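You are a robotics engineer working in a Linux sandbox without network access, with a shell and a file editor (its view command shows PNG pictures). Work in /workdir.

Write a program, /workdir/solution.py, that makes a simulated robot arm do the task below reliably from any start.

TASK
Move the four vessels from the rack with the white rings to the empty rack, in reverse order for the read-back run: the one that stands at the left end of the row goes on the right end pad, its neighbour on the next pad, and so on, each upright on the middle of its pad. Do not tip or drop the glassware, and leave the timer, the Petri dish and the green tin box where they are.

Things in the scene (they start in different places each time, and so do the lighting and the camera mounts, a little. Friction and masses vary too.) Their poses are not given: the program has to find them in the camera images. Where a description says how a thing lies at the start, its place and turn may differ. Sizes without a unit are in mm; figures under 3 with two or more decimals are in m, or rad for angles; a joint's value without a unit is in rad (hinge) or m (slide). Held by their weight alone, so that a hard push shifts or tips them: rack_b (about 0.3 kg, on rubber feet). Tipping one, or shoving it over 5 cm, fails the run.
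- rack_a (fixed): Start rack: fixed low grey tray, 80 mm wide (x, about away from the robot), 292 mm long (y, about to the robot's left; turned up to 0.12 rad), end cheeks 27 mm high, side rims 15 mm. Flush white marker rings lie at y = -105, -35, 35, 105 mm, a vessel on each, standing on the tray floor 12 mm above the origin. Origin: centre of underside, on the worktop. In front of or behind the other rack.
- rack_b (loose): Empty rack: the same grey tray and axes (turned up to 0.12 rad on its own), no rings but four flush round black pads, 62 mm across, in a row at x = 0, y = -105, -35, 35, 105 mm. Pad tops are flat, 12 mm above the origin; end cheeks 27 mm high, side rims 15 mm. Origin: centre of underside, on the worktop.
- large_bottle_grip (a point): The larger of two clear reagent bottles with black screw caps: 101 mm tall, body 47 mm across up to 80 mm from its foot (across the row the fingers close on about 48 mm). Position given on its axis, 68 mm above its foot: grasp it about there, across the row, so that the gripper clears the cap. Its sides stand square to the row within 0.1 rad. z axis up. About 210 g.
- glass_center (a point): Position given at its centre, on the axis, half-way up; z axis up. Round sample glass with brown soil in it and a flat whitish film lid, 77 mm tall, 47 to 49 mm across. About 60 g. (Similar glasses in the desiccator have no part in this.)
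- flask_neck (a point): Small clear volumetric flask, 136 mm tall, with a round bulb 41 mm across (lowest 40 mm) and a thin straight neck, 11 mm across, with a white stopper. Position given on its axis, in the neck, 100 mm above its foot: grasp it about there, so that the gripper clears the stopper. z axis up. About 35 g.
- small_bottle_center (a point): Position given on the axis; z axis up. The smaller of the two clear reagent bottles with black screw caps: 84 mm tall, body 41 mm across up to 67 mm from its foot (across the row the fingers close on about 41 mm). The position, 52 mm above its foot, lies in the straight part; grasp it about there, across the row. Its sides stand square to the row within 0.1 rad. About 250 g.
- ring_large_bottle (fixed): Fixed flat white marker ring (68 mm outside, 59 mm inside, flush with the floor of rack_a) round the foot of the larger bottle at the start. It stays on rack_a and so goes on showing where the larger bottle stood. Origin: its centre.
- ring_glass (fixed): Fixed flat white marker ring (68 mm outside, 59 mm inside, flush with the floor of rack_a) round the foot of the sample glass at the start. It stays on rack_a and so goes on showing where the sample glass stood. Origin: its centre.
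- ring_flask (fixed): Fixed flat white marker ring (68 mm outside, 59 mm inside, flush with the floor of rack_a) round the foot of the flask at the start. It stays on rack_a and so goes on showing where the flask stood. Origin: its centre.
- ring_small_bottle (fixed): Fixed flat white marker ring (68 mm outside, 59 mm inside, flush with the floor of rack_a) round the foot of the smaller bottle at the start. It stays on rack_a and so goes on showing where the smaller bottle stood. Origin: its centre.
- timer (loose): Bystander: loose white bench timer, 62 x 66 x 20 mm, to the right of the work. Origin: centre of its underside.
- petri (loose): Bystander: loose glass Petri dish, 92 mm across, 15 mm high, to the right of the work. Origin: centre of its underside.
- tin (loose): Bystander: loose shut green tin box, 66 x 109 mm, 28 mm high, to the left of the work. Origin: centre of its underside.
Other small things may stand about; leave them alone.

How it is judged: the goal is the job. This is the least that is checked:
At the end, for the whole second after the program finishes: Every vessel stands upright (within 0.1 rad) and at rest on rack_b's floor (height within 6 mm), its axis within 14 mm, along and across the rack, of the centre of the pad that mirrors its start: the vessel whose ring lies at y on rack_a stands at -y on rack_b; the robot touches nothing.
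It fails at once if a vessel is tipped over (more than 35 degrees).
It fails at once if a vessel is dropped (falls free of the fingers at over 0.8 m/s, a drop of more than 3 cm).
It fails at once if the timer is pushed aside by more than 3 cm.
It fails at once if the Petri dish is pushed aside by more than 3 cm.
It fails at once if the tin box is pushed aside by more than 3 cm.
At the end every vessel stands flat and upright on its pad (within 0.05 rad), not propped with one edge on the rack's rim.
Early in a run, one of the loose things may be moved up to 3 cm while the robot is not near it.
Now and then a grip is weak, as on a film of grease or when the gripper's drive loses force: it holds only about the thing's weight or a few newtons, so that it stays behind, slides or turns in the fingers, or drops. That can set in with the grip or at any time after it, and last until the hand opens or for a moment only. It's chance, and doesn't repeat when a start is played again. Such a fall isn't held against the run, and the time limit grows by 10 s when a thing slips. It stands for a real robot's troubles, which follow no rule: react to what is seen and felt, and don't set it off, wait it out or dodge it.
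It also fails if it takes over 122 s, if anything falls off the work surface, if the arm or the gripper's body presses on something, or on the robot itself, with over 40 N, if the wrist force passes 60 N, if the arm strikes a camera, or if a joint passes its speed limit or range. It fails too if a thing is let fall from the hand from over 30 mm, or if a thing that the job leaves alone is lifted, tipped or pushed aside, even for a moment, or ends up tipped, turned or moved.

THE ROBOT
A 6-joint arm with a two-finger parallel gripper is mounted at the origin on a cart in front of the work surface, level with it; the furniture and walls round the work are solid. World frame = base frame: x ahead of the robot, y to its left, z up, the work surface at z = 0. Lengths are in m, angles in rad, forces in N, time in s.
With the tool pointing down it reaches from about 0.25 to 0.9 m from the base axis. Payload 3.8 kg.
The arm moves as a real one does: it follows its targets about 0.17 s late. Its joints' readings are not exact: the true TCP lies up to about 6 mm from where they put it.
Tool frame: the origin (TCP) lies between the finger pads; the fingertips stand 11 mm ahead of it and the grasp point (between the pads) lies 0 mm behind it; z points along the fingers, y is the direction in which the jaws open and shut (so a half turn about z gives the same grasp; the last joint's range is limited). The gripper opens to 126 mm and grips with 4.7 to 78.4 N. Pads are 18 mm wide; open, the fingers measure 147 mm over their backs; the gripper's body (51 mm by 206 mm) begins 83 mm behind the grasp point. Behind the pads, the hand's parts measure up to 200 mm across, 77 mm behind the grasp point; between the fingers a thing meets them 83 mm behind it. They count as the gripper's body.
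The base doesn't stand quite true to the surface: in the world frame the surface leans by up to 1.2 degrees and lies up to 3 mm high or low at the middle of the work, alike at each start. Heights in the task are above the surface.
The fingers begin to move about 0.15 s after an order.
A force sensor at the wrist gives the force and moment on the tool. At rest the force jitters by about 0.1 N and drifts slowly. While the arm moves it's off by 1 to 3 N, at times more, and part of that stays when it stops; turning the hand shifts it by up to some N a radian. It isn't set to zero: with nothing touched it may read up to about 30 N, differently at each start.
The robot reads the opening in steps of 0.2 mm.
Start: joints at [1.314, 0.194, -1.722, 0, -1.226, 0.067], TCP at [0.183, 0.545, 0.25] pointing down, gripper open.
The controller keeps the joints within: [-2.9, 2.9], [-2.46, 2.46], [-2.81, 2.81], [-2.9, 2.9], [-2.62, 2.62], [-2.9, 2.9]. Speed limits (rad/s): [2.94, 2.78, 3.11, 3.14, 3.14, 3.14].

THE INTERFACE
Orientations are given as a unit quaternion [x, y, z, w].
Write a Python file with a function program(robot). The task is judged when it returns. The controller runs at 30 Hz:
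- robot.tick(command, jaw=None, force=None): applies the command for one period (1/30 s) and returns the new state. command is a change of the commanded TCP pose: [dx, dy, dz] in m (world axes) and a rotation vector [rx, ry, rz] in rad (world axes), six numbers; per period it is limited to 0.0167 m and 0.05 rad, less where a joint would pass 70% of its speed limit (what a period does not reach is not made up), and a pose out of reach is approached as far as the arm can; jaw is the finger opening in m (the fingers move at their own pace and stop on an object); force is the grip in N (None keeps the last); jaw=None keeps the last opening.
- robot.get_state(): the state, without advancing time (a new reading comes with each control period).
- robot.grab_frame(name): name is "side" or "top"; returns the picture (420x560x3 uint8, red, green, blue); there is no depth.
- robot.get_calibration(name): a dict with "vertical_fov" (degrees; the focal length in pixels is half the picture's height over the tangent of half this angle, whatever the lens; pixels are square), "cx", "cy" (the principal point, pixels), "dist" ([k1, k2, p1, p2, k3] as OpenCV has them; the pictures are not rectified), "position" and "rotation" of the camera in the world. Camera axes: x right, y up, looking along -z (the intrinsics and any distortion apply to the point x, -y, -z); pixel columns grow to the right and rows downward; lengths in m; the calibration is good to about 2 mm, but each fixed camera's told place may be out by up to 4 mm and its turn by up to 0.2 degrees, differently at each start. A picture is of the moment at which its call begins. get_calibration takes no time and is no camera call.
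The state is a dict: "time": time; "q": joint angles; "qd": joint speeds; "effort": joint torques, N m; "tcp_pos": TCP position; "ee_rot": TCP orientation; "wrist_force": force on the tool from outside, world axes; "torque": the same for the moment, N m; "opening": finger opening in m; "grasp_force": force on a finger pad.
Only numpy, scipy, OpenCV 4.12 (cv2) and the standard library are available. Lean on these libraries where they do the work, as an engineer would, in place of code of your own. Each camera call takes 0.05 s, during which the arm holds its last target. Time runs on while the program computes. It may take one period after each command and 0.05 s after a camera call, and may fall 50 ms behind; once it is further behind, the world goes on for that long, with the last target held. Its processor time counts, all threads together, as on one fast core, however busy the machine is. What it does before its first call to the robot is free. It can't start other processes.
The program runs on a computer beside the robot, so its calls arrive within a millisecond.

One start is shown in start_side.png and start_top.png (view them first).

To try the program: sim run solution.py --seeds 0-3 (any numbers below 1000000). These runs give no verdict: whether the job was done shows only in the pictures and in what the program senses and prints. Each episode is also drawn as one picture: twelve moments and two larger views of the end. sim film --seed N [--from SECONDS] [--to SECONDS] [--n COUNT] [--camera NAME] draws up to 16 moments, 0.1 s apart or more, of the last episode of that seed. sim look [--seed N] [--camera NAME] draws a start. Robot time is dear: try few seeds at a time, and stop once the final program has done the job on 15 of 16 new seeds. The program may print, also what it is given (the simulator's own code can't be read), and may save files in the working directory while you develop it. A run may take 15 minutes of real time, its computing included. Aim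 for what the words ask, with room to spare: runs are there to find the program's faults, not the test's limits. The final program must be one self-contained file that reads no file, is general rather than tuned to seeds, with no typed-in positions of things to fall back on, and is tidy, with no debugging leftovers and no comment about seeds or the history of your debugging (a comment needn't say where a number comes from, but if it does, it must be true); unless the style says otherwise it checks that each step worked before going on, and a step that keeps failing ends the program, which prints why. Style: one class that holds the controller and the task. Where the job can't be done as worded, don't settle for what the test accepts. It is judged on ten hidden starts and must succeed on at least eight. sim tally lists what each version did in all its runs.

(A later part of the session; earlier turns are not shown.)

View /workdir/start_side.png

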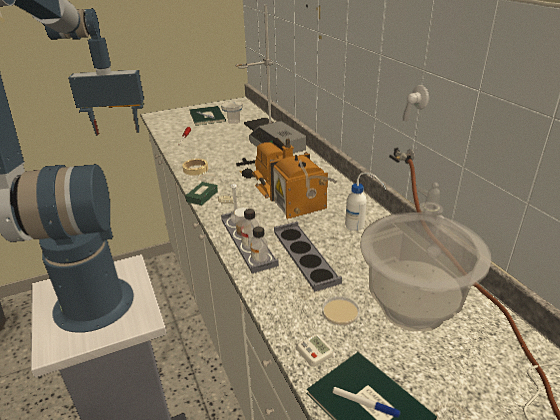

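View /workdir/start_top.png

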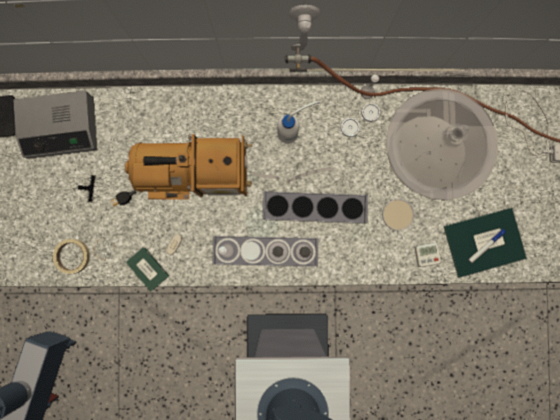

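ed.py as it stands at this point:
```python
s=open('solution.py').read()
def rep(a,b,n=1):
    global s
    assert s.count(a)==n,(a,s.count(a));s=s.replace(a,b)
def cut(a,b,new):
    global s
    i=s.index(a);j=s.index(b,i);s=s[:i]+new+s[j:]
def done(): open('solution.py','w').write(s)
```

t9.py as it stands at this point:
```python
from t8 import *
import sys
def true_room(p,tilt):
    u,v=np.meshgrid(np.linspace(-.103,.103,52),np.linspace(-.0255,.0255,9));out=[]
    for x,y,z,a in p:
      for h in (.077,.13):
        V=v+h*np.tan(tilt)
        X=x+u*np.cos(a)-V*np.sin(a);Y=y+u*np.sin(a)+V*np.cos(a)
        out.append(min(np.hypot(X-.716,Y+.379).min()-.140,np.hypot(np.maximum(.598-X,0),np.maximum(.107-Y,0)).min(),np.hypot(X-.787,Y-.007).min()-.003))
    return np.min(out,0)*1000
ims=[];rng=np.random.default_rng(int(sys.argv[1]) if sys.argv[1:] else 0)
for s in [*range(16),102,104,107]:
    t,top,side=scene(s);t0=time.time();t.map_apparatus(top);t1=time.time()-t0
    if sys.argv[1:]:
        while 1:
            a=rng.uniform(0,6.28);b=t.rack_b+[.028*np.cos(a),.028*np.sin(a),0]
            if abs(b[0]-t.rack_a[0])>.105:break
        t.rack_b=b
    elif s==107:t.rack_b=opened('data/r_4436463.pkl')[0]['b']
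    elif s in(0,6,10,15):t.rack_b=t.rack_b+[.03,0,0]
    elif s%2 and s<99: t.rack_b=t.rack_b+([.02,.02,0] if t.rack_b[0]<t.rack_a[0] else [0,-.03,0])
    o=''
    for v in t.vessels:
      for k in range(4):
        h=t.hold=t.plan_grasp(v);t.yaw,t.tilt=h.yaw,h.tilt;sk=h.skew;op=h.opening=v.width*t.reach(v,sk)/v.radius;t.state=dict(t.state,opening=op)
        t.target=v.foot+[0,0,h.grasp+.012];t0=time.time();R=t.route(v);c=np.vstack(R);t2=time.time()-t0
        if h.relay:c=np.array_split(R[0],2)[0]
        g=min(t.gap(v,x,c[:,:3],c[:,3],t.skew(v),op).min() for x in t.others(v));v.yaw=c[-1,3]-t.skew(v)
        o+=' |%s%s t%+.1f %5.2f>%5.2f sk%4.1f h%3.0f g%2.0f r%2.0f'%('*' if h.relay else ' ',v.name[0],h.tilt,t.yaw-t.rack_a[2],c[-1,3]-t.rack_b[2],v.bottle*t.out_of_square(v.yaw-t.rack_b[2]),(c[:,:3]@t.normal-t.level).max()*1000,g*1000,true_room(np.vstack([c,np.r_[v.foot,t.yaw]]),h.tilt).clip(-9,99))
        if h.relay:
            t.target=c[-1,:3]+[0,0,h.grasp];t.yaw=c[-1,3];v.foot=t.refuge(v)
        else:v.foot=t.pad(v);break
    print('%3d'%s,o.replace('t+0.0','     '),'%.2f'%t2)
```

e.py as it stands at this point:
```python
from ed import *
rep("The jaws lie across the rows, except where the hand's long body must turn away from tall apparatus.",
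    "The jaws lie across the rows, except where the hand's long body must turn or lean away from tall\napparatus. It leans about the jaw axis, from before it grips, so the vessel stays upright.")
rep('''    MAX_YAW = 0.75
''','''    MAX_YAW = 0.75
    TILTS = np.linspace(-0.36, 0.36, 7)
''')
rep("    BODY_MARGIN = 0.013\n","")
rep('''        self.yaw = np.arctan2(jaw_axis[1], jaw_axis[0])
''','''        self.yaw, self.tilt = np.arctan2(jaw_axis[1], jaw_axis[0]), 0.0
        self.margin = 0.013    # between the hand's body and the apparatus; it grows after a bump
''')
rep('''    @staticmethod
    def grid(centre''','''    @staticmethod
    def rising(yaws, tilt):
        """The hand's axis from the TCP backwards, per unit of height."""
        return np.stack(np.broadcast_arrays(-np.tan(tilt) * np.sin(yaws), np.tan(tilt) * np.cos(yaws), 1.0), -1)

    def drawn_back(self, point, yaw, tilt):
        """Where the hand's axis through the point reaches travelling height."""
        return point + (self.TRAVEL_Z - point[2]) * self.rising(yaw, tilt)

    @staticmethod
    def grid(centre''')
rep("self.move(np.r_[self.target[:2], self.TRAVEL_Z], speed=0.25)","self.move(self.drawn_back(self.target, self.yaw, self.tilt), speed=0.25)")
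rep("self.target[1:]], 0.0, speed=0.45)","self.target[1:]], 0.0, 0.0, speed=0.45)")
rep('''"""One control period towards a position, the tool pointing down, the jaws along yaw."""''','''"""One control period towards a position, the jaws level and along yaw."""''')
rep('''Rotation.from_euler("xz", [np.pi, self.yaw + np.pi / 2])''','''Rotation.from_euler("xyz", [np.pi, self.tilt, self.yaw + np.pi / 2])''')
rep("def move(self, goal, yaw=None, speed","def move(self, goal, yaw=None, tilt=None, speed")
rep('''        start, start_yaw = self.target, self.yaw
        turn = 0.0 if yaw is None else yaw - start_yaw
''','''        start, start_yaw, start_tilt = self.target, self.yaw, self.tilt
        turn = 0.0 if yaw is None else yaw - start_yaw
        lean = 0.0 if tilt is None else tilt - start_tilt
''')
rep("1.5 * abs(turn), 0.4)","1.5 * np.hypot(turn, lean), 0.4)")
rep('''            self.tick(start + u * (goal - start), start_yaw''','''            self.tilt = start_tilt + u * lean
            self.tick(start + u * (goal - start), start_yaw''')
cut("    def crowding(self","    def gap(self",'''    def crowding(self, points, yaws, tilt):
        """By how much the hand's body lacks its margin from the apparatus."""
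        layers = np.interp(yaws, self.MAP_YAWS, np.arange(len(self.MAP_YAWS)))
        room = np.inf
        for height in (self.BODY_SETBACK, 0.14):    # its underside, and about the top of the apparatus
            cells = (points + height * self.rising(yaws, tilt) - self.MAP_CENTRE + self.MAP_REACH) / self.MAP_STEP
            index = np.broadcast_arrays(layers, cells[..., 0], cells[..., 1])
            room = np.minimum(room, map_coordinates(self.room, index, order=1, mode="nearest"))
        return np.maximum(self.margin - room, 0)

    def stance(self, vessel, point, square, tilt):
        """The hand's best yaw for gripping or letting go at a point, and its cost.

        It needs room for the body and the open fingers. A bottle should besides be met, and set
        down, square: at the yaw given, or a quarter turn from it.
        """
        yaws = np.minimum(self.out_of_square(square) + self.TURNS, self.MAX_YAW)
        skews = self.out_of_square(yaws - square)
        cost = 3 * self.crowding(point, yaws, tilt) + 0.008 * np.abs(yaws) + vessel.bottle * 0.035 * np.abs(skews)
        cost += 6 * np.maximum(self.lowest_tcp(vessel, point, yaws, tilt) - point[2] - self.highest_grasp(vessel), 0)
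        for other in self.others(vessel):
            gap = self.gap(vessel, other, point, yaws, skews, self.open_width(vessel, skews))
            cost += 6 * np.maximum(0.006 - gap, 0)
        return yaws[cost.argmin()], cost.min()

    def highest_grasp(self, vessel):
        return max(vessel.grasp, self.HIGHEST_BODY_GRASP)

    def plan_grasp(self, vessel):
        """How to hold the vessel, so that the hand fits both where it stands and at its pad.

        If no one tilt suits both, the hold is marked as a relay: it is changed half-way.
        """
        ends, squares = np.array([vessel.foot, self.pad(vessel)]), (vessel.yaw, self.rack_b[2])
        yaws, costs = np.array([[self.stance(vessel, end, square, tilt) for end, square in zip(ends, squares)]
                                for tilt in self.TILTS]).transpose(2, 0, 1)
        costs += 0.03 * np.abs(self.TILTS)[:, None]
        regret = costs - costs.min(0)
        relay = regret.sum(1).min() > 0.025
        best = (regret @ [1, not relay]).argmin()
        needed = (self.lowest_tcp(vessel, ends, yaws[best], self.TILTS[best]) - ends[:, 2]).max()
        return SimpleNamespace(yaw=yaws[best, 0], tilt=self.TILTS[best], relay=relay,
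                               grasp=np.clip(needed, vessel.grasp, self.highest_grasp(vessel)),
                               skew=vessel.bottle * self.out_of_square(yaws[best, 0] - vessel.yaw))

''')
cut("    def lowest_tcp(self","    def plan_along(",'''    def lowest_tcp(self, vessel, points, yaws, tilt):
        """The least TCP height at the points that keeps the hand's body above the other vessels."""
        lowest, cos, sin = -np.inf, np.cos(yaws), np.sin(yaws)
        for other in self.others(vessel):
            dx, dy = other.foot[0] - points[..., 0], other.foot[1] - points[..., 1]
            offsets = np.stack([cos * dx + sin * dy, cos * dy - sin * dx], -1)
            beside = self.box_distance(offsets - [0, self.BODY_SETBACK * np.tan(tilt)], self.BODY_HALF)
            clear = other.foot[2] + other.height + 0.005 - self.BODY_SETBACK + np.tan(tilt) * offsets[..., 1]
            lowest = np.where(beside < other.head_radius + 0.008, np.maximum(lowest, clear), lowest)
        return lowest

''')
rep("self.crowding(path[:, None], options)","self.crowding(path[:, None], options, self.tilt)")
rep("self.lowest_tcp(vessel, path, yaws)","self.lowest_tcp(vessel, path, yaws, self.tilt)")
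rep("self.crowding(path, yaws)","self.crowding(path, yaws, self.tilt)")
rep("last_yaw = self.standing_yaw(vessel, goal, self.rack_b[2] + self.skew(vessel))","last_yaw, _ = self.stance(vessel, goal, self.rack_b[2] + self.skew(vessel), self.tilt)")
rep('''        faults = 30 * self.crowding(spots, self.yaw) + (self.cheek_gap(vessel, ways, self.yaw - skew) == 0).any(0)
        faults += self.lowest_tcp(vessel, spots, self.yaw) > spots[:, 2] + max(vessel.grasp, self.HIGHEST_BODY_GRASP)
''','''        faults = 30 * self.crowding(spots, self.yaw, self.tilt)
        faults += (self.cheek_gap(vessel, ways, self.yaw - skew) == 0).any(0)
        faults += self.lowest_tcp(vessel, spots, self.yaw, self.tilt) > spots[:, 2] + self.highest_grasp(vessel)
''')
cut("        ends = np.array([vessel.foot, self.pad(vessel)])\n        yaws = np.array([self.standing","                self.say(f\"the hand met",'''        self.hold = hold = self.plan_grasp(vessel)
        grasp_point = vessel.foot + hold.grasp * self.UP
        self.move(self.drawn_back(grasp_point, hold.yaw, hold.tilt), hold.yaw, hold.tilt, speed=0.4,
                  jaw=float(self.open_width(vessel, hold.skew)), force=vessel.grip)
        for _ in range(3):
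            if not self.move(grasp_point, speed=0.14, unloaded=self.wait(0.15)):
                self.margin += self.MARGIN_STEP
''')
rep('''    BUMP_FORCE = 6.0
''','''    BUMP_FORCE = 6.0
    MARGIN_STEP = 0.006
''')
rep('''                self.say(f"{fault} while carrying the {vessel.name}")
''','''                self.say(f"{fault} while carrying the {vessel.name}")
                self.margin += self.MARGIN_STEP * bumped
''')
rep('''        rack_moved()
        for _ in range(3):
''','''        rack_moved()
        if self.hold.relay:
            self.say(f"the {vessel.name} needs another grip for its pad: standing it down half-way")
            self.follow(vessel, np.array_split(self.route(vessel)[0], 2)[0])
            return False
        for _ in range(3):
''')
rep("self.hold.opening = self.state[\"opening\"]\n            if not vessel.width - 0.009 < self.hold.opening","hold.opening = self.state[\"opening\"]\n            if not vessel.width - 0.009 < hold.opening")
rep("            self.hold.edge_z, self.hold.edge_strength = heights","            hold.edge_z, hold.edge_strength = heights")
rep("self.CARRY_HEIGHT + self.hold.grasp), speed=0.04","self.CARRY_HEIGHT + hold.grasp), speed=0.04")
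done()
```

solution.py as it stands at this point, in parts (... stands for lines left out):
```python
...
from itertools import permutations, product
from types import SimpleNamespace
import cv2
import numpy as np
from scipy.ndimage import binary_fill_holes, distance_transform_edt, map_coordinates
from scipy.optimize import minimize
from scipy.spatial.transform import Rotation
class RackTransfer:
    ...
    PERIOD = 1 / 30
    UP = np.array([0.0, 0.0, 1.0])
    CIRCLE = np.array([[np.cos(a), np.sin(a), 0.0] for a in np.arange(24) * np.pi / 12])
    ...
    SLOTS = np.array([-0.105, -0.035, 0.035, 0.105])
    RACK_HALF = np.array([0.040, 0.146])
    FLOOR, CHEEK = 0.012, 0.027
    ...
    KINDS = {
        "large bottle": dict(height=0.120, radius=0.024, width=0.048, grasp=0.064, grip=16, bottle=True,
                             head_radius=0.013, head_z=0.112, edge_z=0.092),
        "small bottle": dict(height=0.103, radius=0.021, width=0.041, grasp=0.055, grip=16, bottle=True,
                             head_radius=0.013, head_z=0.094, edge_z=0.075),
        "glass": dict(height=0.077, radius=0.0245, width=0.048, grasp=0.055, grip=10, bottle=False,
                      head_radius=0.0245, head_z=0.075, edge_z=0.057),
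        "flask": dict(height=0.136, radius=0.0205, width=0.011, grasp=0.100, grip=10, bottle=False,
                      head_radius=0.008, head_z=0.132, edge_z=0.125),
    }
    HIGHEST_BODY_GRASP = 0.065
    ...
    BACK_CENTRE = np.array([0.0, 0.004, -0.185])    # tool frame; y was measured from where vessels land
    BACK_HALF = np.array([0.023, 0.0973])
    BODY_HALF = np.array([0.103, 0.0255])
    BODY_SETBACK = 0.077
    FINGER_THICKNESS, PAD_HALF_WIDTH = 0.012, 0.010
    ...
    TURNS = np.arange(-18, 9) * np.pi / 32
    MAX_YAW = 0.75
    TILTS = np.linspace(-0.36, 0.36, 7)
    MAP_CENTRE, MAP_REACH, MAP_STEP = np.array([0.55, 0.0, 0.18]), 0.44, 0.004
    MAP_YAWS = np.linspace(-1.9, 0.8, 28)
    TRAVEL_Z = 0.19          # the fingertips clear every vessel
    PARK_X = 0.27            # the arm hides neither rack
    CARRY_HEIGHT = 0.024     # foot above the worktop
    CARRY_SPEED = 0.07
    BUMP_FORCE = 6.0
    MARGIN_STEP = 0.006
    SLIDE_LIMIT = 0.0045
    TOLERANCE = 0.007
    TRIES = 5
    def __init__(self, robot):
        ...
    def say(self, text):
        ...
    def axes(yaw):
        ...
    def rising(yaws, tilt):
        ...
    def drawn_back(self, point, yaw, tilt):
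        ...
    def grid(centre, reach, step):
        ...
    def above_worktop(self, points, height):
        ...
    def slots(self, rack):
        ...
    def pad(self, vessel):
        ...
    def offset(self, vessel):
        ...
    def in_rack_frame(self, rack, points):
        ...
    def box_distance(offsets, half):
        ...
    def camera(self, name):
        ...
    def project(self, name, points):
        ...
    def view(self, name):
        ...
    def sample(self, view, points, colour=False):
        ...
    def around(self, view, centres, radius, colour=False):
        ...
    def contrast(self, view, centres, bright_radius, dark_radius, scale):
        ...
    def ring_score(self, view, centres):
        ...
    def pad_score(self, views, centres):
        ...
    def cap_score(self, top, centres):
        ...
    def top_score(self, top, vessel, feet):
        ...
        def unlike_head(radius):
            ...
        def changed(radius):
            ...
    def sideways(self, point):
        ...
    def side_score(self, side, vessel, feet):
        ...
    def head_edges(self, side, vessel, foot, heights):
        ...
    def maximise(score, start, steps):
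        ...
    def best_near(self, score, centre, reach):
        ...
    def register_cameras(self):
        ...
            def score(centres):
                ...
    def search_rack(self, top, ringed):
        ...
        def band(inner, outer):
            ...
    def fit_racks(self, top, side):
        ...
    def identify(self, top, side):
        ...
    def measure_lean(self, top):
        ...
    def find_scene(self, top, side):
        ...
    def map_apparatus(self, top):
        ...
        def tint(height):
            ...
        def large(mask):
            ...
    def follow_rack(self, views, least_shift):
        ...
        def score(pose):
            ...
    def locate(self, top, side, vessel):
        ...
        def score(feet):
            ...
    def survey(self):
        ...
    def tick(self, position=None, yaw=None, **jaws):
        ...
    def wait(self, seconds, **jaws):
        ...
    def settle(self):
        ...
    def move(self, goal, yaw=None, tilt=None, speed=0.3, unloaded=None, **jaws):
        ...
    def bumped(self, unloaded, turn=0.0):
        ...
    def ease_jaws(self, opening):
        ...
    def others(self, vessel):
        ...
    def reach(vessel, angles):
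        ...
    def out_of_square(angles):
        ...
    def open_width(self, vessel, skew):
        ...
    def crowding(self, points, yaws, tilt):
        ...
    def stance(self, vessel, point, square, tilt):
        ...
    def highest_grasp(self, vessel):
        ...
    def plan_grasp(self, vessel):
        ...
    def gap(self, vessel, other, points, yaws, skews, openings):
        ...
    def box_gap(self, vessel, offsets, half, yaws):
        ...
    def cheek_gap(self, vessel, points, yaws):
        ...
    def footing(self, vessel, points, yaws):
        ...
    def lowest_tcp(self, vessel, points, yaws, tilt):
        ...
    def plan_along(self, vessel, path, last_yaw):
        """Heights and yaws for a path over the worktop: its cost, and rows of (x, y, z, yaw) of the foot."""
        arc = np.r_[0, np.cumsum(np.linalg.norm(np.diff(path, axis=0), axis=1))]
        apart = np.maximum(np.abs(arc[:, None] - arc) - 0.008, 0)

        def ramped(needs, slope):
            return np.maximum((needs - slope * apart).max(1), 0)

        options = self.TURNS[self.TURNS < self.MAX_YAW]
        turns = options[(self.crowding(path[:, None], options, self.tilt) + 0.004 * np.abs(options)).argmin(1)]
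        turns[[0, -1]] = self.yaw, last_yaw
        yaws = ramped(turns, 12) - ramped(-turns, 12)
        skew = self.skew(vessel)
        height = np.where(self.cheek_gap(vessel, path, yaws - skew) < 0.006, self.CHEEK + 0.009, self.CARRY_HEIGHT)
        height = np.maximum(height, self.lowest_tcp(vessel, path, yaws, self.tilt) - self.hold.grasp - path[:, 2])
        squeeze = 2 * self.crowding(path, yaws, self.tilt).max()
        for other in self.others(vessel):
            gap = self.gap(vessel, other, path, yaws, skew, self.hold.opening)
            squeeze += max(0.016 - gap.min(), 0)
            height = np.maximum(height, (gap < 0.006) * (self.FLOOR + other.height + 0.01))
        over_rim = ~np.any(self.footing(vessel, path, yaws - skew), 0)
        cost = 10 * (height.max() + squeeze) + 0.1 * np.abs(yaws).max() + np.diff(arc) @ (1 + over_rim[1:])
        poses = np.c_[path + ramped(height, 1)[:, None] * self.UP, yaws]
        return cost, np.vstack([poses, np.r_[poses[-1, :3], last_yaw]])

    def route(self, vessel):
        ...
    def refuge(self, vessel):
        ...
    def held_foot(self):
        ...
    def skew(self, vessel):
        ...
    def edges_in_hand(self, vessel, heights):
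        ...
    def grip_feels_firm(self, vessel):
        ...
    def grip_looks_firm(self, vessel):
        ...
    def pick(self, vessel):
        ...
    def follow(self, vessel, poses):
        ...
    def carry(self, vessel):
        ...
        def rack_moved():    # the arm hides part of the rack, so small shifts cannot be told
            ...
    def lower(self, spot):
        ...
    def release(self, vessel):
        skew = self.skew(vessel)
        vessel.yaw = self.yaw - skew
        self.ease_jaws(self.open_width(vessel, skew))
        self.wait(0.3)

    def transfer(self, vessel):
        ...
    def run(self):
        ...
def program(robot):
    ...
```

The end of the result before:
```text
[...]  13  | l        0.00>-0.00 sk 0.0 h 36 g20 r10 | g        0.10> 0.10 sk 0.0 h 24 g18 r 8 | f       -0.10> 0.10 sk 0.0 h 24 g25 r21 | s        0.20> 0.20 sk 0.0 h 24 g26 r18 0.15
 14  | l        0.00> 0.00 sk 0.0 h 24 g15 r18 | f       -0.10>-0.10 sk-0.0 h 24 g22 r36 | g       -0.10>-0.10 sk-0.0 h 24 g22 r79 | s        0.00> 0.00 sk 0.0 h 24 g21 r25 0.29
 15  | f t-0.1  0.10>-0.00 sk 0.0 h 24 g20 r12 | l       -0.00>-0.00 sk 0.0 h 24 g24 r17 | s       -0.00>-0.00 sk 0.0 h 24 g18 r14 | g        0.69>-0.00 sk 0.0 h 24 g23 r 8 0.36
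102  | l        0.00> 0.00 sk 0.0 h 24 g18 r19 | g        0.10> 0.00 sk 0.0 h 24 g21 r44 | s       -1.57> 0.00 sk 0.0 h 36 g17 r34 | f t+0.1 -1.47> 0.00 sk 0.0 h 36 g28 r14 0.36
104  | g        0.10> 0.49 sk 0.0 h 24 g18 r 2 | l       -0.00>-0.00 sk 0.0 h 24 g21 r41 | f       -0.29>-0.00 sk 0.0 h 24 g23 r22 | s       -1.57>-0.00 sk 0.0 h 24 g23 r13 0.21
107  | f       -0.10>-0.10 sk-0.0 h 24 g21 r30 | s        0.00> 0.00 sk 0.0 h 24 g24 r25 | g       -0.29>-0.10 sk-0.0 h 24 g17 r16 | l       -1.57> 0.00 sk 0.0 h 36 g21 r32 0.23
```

```bash
cd /workdir && sed -e "s/^        if h.relay:c=/        if true_room(c,h.tilt)<5:\n            print(s,v.name,v.foot,t.pad(v),t.rack_b);print(np.array([[t.stance(v,e,q,k) for e,q in ((v.foot,v.yaw),(t.pad(v),t.rack_b[2]))] for k in t.TILTS]).reshape(7,4)*[1,1000,1,1000]);print(np.c_[c,t.crowding(c[:,:3],c[:,3],t.tilt)*1000,[true_room([x],t.tilt) for x in c]][-30::2])\n        if h.relay:c=/" -e "s/^    print('%3d'.*//" t9.py > t16.py; python3 t16.py 2;  python3 t16.py 1
```

```text
8 small bottle [0.42 0.13 0.02] [ 0.54 -0.25  0.01] [ 0.54 -0.15 -0.03]
[[  0.07   0.55  -1.6   19.65]
 [  0.07   0.55  -1.6   19.65]
 [  0.07   0.55  -1.6   19.65]
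 [  0.07   0.55  -1.6   19.65]
 [  0.07   0.55   0.36  16.64]
 [  0.07   0.55   0.17  12.41]
 [  0.07   0.55   0.75 146.46]]
[[  0.46  -0.22   0.02  -0.41   0.    58.6 ]
 [  0.46  -0.23   0.02  -0.51   0.    55.88]
 [  0.46  -0.24   0.02  -0.61   0.    49.66]
 [  0.46  -0.25   0.03  -0.7    0.    43.89]
 [  0.46  -0.25   0.04  -0.75   0.    40.38]
 [  0.47  -0.25   0.04  -0.84   0.    34.27]
 [  0.48  -0.25   0.04  -0.94   0.    29.37]
 [  0.49  -0.25   0.03  -0.98   0.    23.34]
 [  0.49  -0.25   0.03  -0.98   0.    15.91]
 [  0.5   -0.25   0.03  -1.02   0.    10.2 ]
 [  0.51  -0.25   0.03  -1.02   6.01   2.84]
 [  0.52  -0.25   0.03  -1.07  11.8   -2.73]
 [  0.52  -0.25   0.03  -1.12  17.92  -7.83]
 [  0.53  -0.25   0.02  -1.21  18.84  -9.98]
 [  0.54  -0.25   0.02  -1.21  26.85 -17.52]]
104 glass [ 0.48 -0.04  0.01] [0.68 0.01 0.01] [ 0.68 -0.1  -0.02]
[[ 0.01  0.06 -0.32  2.53]
 [ 0.01  0.06 -0.41  3.31]
 [ 0.01  0.06 -0.51  4.1 ]
 [ 0.01  0.06  0.47  4.07]
 [ 0.01  0.06  0.37  2.97]
 [ 0.01  0.06  0.27  3.12]
 [ 0.69 22.08  0.08 26.98]]
[[ 0.58 -0.02  0.02  0.    0.   97.23]
 [ 0.59 -0.01  0.02  0.    0.   93.67]
 [ 0.59 -0.01  0.02  0.    0.   87.52]
 [ 0.6  -0.01  0.02  0.    0.   80.41]
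 [ 0.61 -0.    0.02  0.    0.   73.37]
 [ 0.61  0.    0.02  0.    0.   66.29]
 [ 0.62  0.01  0.02 -0.    0.   59.24]
 [ 0.63  0.01  0.02 -0.    0.   52.18]
 [ 0.63  0.01  0.02 -0.    0.   48.72]
 [ 0.64  0.01  0.02 -0.    0.   40.91]
 [ 0.65  0.01  0.02 -0.    0.   33.1 ]
 [ 0.66  0.01  0.02 -0.05  2.88 25.27]
 [ 0.66  0.01  0.02  0.   12.42 17.52]
 [ 0.67  0.01  0.02  0.   19.56  9.85]
 [ 0.68  0.01  0.02  0.05 21.    1.61]]
107 flask [ 0.51 -0.05  0.01] [0.69 0.01 0.01] [ 0.7  -0.1   0.13]
[[-0.04  0.32 -0.36  2.91]
 [-0.04  0.32 -0.46  3.7 ]
 [-0.04  0.32 -0.56  4.48]
 [-0.04  0.32  0.52  4.16]
 [-0.04  0.32  0.42  3.37]
 [-0.04  0.32  0.32  2.59]
 [-0.04  0.32  0.13  9.87]]
[[ 0.59 -0.02  0.02  0.    0.   91.52]
 [ 0.6  -0.02  0.02  0.    0.   84.28]
 [ 0.6  -0.01  0.02  0.    0.   77.09]
 [ 0.61 -0.01  0.02  0.    0.   69.83]
 [ 0.62 -0.01  0.02  0.    0.   62.68]
 [ 0.63 -0.01  0.02 -0.07  0.   54.05]
 [ 0.63 -0.    0.02 -0.09  0.   46.54]
 [ 0.64 -0.    0.02 -0.09  0.   39.65]
 [ 0.64  0.    0.02 -0.09  0.   36.15]
 [ 0.65  0.    0.02 -0.09  0.   28.55]
 [ 0.66  0.    0.02 -0.09  2.21 21.06]
 [ 0.67  0.    0.02  0.   10.97 14.25]
 [ 0.67  0.01  0.02  0.   21.    6.42]
 [ 0.68  0.01  0.02  0.07 21.   -1.66]
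 [ 0.69  0.01  0.02  0.17 21.   -0.14]]
107 large bottle [0.5  0.16 0.02] [ 0.72 -0.2   0.01] [ 0.7  -0.1   0.13]
[[ -1.51  12.1    0.03 162.25]
 [ -1.51  12.1    0.03 107.73]
 [ -1.51  12.1    0.03  51.45]
 [ -1.51  12.1    0.03   3.67]
 [ -1.51  12.1    0.13   1.01]
 [ -1.51  12.1    0.13   1.01]
 [ -1.51  19.14   0.13   1.01]]
[[ 0.64 -0.17  0.02  0.    0.   48.4 ]
 [ 0.64 -0.17  0.02  0.    0.   41.14]
 [ 0.65 -0.18  0.02  0.    0.   33.88]
 [ 0.65 -0.19  0.02  0.    0.   26.63]
 [ 0.65 -0.19  0.02  0.    0.   19.38]
 [ 0.66 -0.2   0.02  0.    0.   12.14]
 [ 0.66 -0.21  0.02  0.    1.63  4.88]
 [ 0.66 -0.21  0.02  0.    1.13  5.37]
 [ 0.67 -0.21  0.02  0.    0.13  6.37]
 [ 0.68 -0.21  0.02  0.    0.    7.36]
 [ 0.69 -0.21  0.02  0.    0.    8.36]
 [ 0.69 -0.2   0.02  0.    0.    9.35]
 [ 0.7  -0.2   0.02  0.    0.   10.35]
 [ 0.71 -0.2   0.02  0.03  0.   11.47]
 [ 0.72 -0.2   0.02  0.03  0.   12.24]]
```

```bash
cd /workdir && cat > e.py <<'E'
from ed import *
cut("    def plan_along(","        skew = self.skew(vessel)\n        height = np.where",'''    def steer(self, path, last_yaw):
        """The yaws along a path that keep the hand's body clearest, by dynamic programming."""
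        options, knots = self.TURNS[self.TURNS < self.MAX_YAW], np.arange(0, len(path), 2)
        costs = self.crowding(path[knots, None], options, self.tilt) + 0.002 * np.abs(options)
        costs[[0, -1]] += np.abs(options - [[self.yaw], [last_yaw]])
        for before, row in zip(costs, costs[1:]):
            row += minimum_filter1d(before, 3)
        picks = [costs[-1].argmin()]
        for row in costs[-2::-1]:
            first = max(picks[0] - 1, 0)
            picks.insert(0, first + row[first:picks[0] + 2].argmin())
        return np.interp(np.arange(len(path)), knots, np.r_[self.yaw, options[picks[1:-1]], last_yaw])

    def plan_along(self, vessel, path, last_yaw):
        """Heights and yaws for a path over the worktop: its cost, and rows of (x, y, z, yaw) of the foot."""
        arc = np.r_[0, np.cumsum(np.linalg.norm(np.diff(path, axis=0), axis=1))]
        yaws = self.steer(path, last_yaw)
''')
rep('''        poses = np.c_[path + ramped(height, 1)[:, None] * self.UP, yaws]
        return cost, np.vstack([poses, np.r_[poses[-1, :3], last_yaw]])
''','''        ramped = (height - np.maximum(np.abs(arc[:, None] - arc) - 0.008, 0)).max(1)
        return cost, np.c_[path + ramped[:, None] * self.UP, yaws]
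''')
rep("map_coordinates\nfrom","map_coordinates, minimum_filter1d\nfrom")
done()
E
python3 e.py; python3 t9.py; for k in 1 2 3 4 5 6; do python3 t9.py $k; done > o.txt; grep -E 'r ?-?[0-6] |\*|g ?-?[0-5] ' o.txt; grep -c 't[+-]' o.txt; wc -l o.txt
```

```text
  0  | f       -0.00> 0.00 sk 0.0 h 24 g25 r28 | g       -0.00> 0.00 sk 0.0 h 24 g24 r42 | s       -0.00> 0.00 sk 0.0 h 24 g21 r15 | l       -0.00> 0.00 sk 0.0 h 24 g15 r13 0.34
  1  | g       -0.10>-0.00 sk 0.0 h 36 g19 r35 | l        0.00>-0.00 sk 0.0 h 36 g21 r39 | s        0.00>-0.00 sk 0.0 h 36 g17 r26 | f       -0.10>-0.00 sk 0.0 h 24 g28 r26 0.21
  2  | f        0.10> 0.10 sk 0.0 h 24 g20 r60 | l        0.00>-0.00 sk 0.0 h 24 g18 r81 | s        0.00>-0.00 sk 0.0 h 24 g19 r73 | g        0.00> 0.10 sk 0.0 h 36 g22 r11 0.19
  3  | l       -0.00>-0.00 sk 0.0 h 24 g15 r32 | s       -0.00>-0.00 sk 0.0 h 24 g21 r99 | g       -0.00> 0.10 sk 0.0 h 24 g22 r95 | f       -0.00> 0.10 sk 0.0 h 24 g24 r42 0.23
  4  | f       -0.10> 0.10 sk 0.0 h 24 g22 r39 | l        0.00>-0.00 sk 0.0 h 24 g20 r87 | s        0.00>-0.00 sk 0.0 h 24 g18 r78 | g       -0.10> 0.10 sk 0.0 h 24 g10 r10 0.21
  5  | f        0.29> 0.10 sk 0.0 h 24 g27 r14 | s       -0.00> 0.00 sk 0.0 h 24 g19 r24 | g        0.10> 0.10 sk 0.0 h 24 g18 r94 | l       -0.00> 0.00 sk 0.0 h 24 g21 r79 0.18
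  6  | l       -0.00> 0.10 sk 0.1 h 24 g22 r17 | g       -0.00>-0.29 sk-0.0 h 24 g19 r23 | s       -0.00> 0.00 sk 0.0 h 24 g23 r66 | f       -0.00> 0.00 sk 0.0 h 24 g27 r29 0.21
  7  | g        0.10>-0.10 sk-0.0 h 36 g21 r18 | s       -0.00> 0.00 sk 0.0 h 36 g21 r30 | l       -0.00> 0.00 sk 0.0 h 24 g 8 r66 | f        0.10>-0.10 sk-0.0 h 24 g23 r74 0.16
  8  | l       -0.00> 0.00 sk 0.0 h 24 g15 r97 | g       -0.10> 0.00 sk 0.0 h 24 g19 r99 | f       -0.10> 0.00 sk 0.0 h 36 g25 r61 | s       -0.00> 0.29 sk 0.3 h 36 g24 r20 0.23
  9  | l       -0.00>-0.00 sk 0.0 h 36 g18 r23 | f       -0.10>-0.10 sk-0.0 h 24 g20 r98 | s       -0.00>-0.00 sk 0.0 h 24 g24 r51 | g       -0.10>-0.10 sk-0.0 h 24 g16 r51 0.16
 10  | s        0.00>-0.00 sk 0.0 h 24 g24 r22 | g        0.10>-0.20 sk-0.0 h 24 g19 r20 | l        0.00>-0.00 sk 0.0 h 24 g22 r62 | f        0.10>-0.10 sk-0.0 h 24 g23 r51 0.37
 11  | s t-0.1  0.00>-0.00 sk 0.0 h 24 g17 r56 | l        0.00>-0.00 sk 0.0 h 24 g21 r82 | f        0.10> 0.10 sk 0.0 h 24 g20 r56 | g       -0.29> 0.29 sk 0.0 h 36 g25 r17 0.22
 12  | l        0.00>-1.57 sk 0.0 h 36 g19 r16 | g        0.10>-0.29 sk-0.0 h 24 g18 r13 | f        0.00> 0.10 sk 0.0 h 24 g25 r21 | s        0.20> 0.20 sk 0.0 h 24 g25 r20 0.17
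 13  | l        0.00>-1.57 sk 0.0 h 36 g20 r 8 | g        0.10>-0.49 sk-0.0 h 24 g12 r 7 | f       -0.10> 0.10 sk 0.0 h 24 g21 r17 | s        0.20> 0.20 sk 0.0 h 24 g26 r17 0.18
 14  | l        0.00> 0.00 sk 0.0 h 24 g22 r 9 | f       -0.10>-0.10 sk-0.0 h 24 g23 r62 | g       -0.10>-0.10 sk-0.0 h 24 g22 r79 | s        0.00> 0.00 sk 0.0 h 24 g20 r25 0.19
 15  | f        0.10> 0.10 sk 0.0 h 24 g19 r22 | l       -0.00>-0.20 sk-0.2 h 24 g22 r16 | s       -0.00>-0.00 sk 0.0 h 24 g20 r 6 | g        0.69>-0.00 sk 0.0 h 24 g23 r 0 0.27
102  | l        0.00> 0.00 sk 0.0 h 24 g16 r40 | g        0.10> 0.00 sk 0.0 h 24 g19 r44 | s       -1.57> 0.00 sk 0.0 h 36 g17 r37 | f       -1.18> 0.00 sk 0.0 h 36 g28 r11 0.30
104  | g        0.10> 0.20 sk 0.0 h 24 g17 r21 | l       -0.00>-0.10 sk-0.1 h 24 g21 r25 | f       -0.29>-0.00 sk 0.0 h 24 g23 r16 | s       -1.57>-0.00 sk 0.0 h 24 g24 r27 0.20
107  | f       -0.10>-0.39 sk-0.0 h 24 g22 r28 | s        0.00>-0.00 sk 0.0 h 24 g24 r53 | g       -0.29>-0.10 sk-0.0 h 24 g18 r16 | l t+0.2 -1.57>-0.10 sk-0.1 h 36 g20 r 6 0.23
  5  | f        0.29> 0.10 sk 0.0 h 24 g26 r 4 | s       -0.00> 0.00 sk 0.0 h 24 g16 r39 | g        0.10> 0.10 sk 0.0 h 24 g19 r99 | l       -0.00> 0.00 sk 0.0 h 24 g21 r79 0.28
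 15  | f        0.10>-0.00 sk 0.0 h 24 g19 r33 | l       -0.00>-0.00 sk 0.0 h 24 g22 r21 | s       -0.00>-0.00 sk 0.0 h 24 g23 r 5 | g        0.69>-0.00 sk 0.0 h 24 g23 r 0 0.28
107  | f       -0.10> 0.39 sk 0.0 h 24 g19 r20 | s        0.00> 0.00 sk 0.0 h 24 g24 r29 | g       -0.29>-0.10 sk-0.0 h 24 g19 r14 | l       -1.57>-0.10 sk-0.1 h 24 g15 r 5 0.28
 13  | l        0.00>-0.00 sk 0.0 h 24 g20 r 8 | g        0.10> 0.10 sk 0.0 h 24 g19 r 1 | f       -0.10> 0.10 sk 0.0 h 24 g25 r18 | s        0.20> 0.20 sk 0.0 h 24 g26 r15 0.36
 15  | f t-0.1  0.10>-0.00 sk 0.0 h 24 g20 r12 | l       -0.00>-0.00 sk 0.0 h 24 g22 r17 | s       -0.00>-0.00 sk 0.0 h 24 g18 r 3 | g        0.69>-0.00 sk 0.0 h 24 g23 r 0 0.20
 13  | l        0.00>-1.57 sk 0.0 h 36 g20 r 7 | g        0.10> 0.20 sk 0.0 h 24 g18 r 0 | f       -0.10> 0.10 sk 0.0 h 24 g16 r15 | s        0.20> 0.20 sk 0.0 h 24 g26 r17 0.17
 15  | f        0.10>-0.00 sk 0.0 h 24 g23 r42 | l       -0.00>-0.00 sk 0.0 h 24 g22 r22 | s       -0.00>-0.00 sk 0.0 h 24 g23 r 7 | g        0.69>-0.00 sk 0.0 h 24 g23 r 0 0.24
107  | f       -0.10> 0.39 sk 0.0 h 24 g19 r19 | s        0.00> 0.00 sk 0.0 h 24 g24 r30 | g       -0.29>-0.10 sk-0.0 h 24 g19 r14 | l       -1.57>-0.10 sk-0.1 h 24 g15 r 4 0.23
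 13  | l        0.00>-0.00 sk 0.0 h 24 g20 r 7 | g        0.10> 0.10 sk 0.0 h 24 g17 r 5 | f       -0.10> 0.10 sk 0.0 h 24 g18 r15 | s        0.20> 0.20 sk 0.0 h 24 g26 r17 0.20
 15  | f        0.10> 0.20 sk 0.0 h 24 g23 r24 | l       -0.00>-0.00 sk 0.0 h 24 g22 r15 | s       -0.00>-0.00 sk 0.0 h 24 g23 r 5 | g        0.69>-0.00 sk 0.0 h 24 g23 r 0 0.23
107  | f       -0.10>-0.10 sk-0.0 h 24 g22 r27 | s        0.00> 0.00 sk 0.0 h 24 g24 r57 | g       -0.29>-0.10 sk-0.0 h 24 g11 r14 | l t+0.2 -1.57>-0.10 sk-0.1 h 36 g19 r 6 0.28
 13  | l        0.00>-0.00 sk 0.0 h 24 g20 r 8 | g        0.10> 0.10 sk 0.0 h 24 g19 r 1 | f       -0.10> 0.10 sk 0.0 h 24 g25 r18 | s        0.20> 0.20 sk 0.0 h 24 g25 r17 0.19
 15  | f        0.10>-0.00 sk 0.0 h 24 g23 r46 | l       -0.00>-0.00 sk 0.0 h 24 g22 r22 | s       -0.00>-0.00 sk 0.0 h 24 g23 r 5 | g        0.69>-0.00 sk 0.0 h 24 g23 r 0 0.26
 15  | f t-0.1  0.10>-0.00 sk 0.0 h 24 g22 r 8 | l       -0.00>-0.00 sk 0.0 h 24 g23 r 9 | s       -0.00>-0.00 sk 0.0 h 24 g23 r 4 | g        0.69>-0.00 sk 0.0 h 24 g23 r 0 0.21
11
114 o.txt
```

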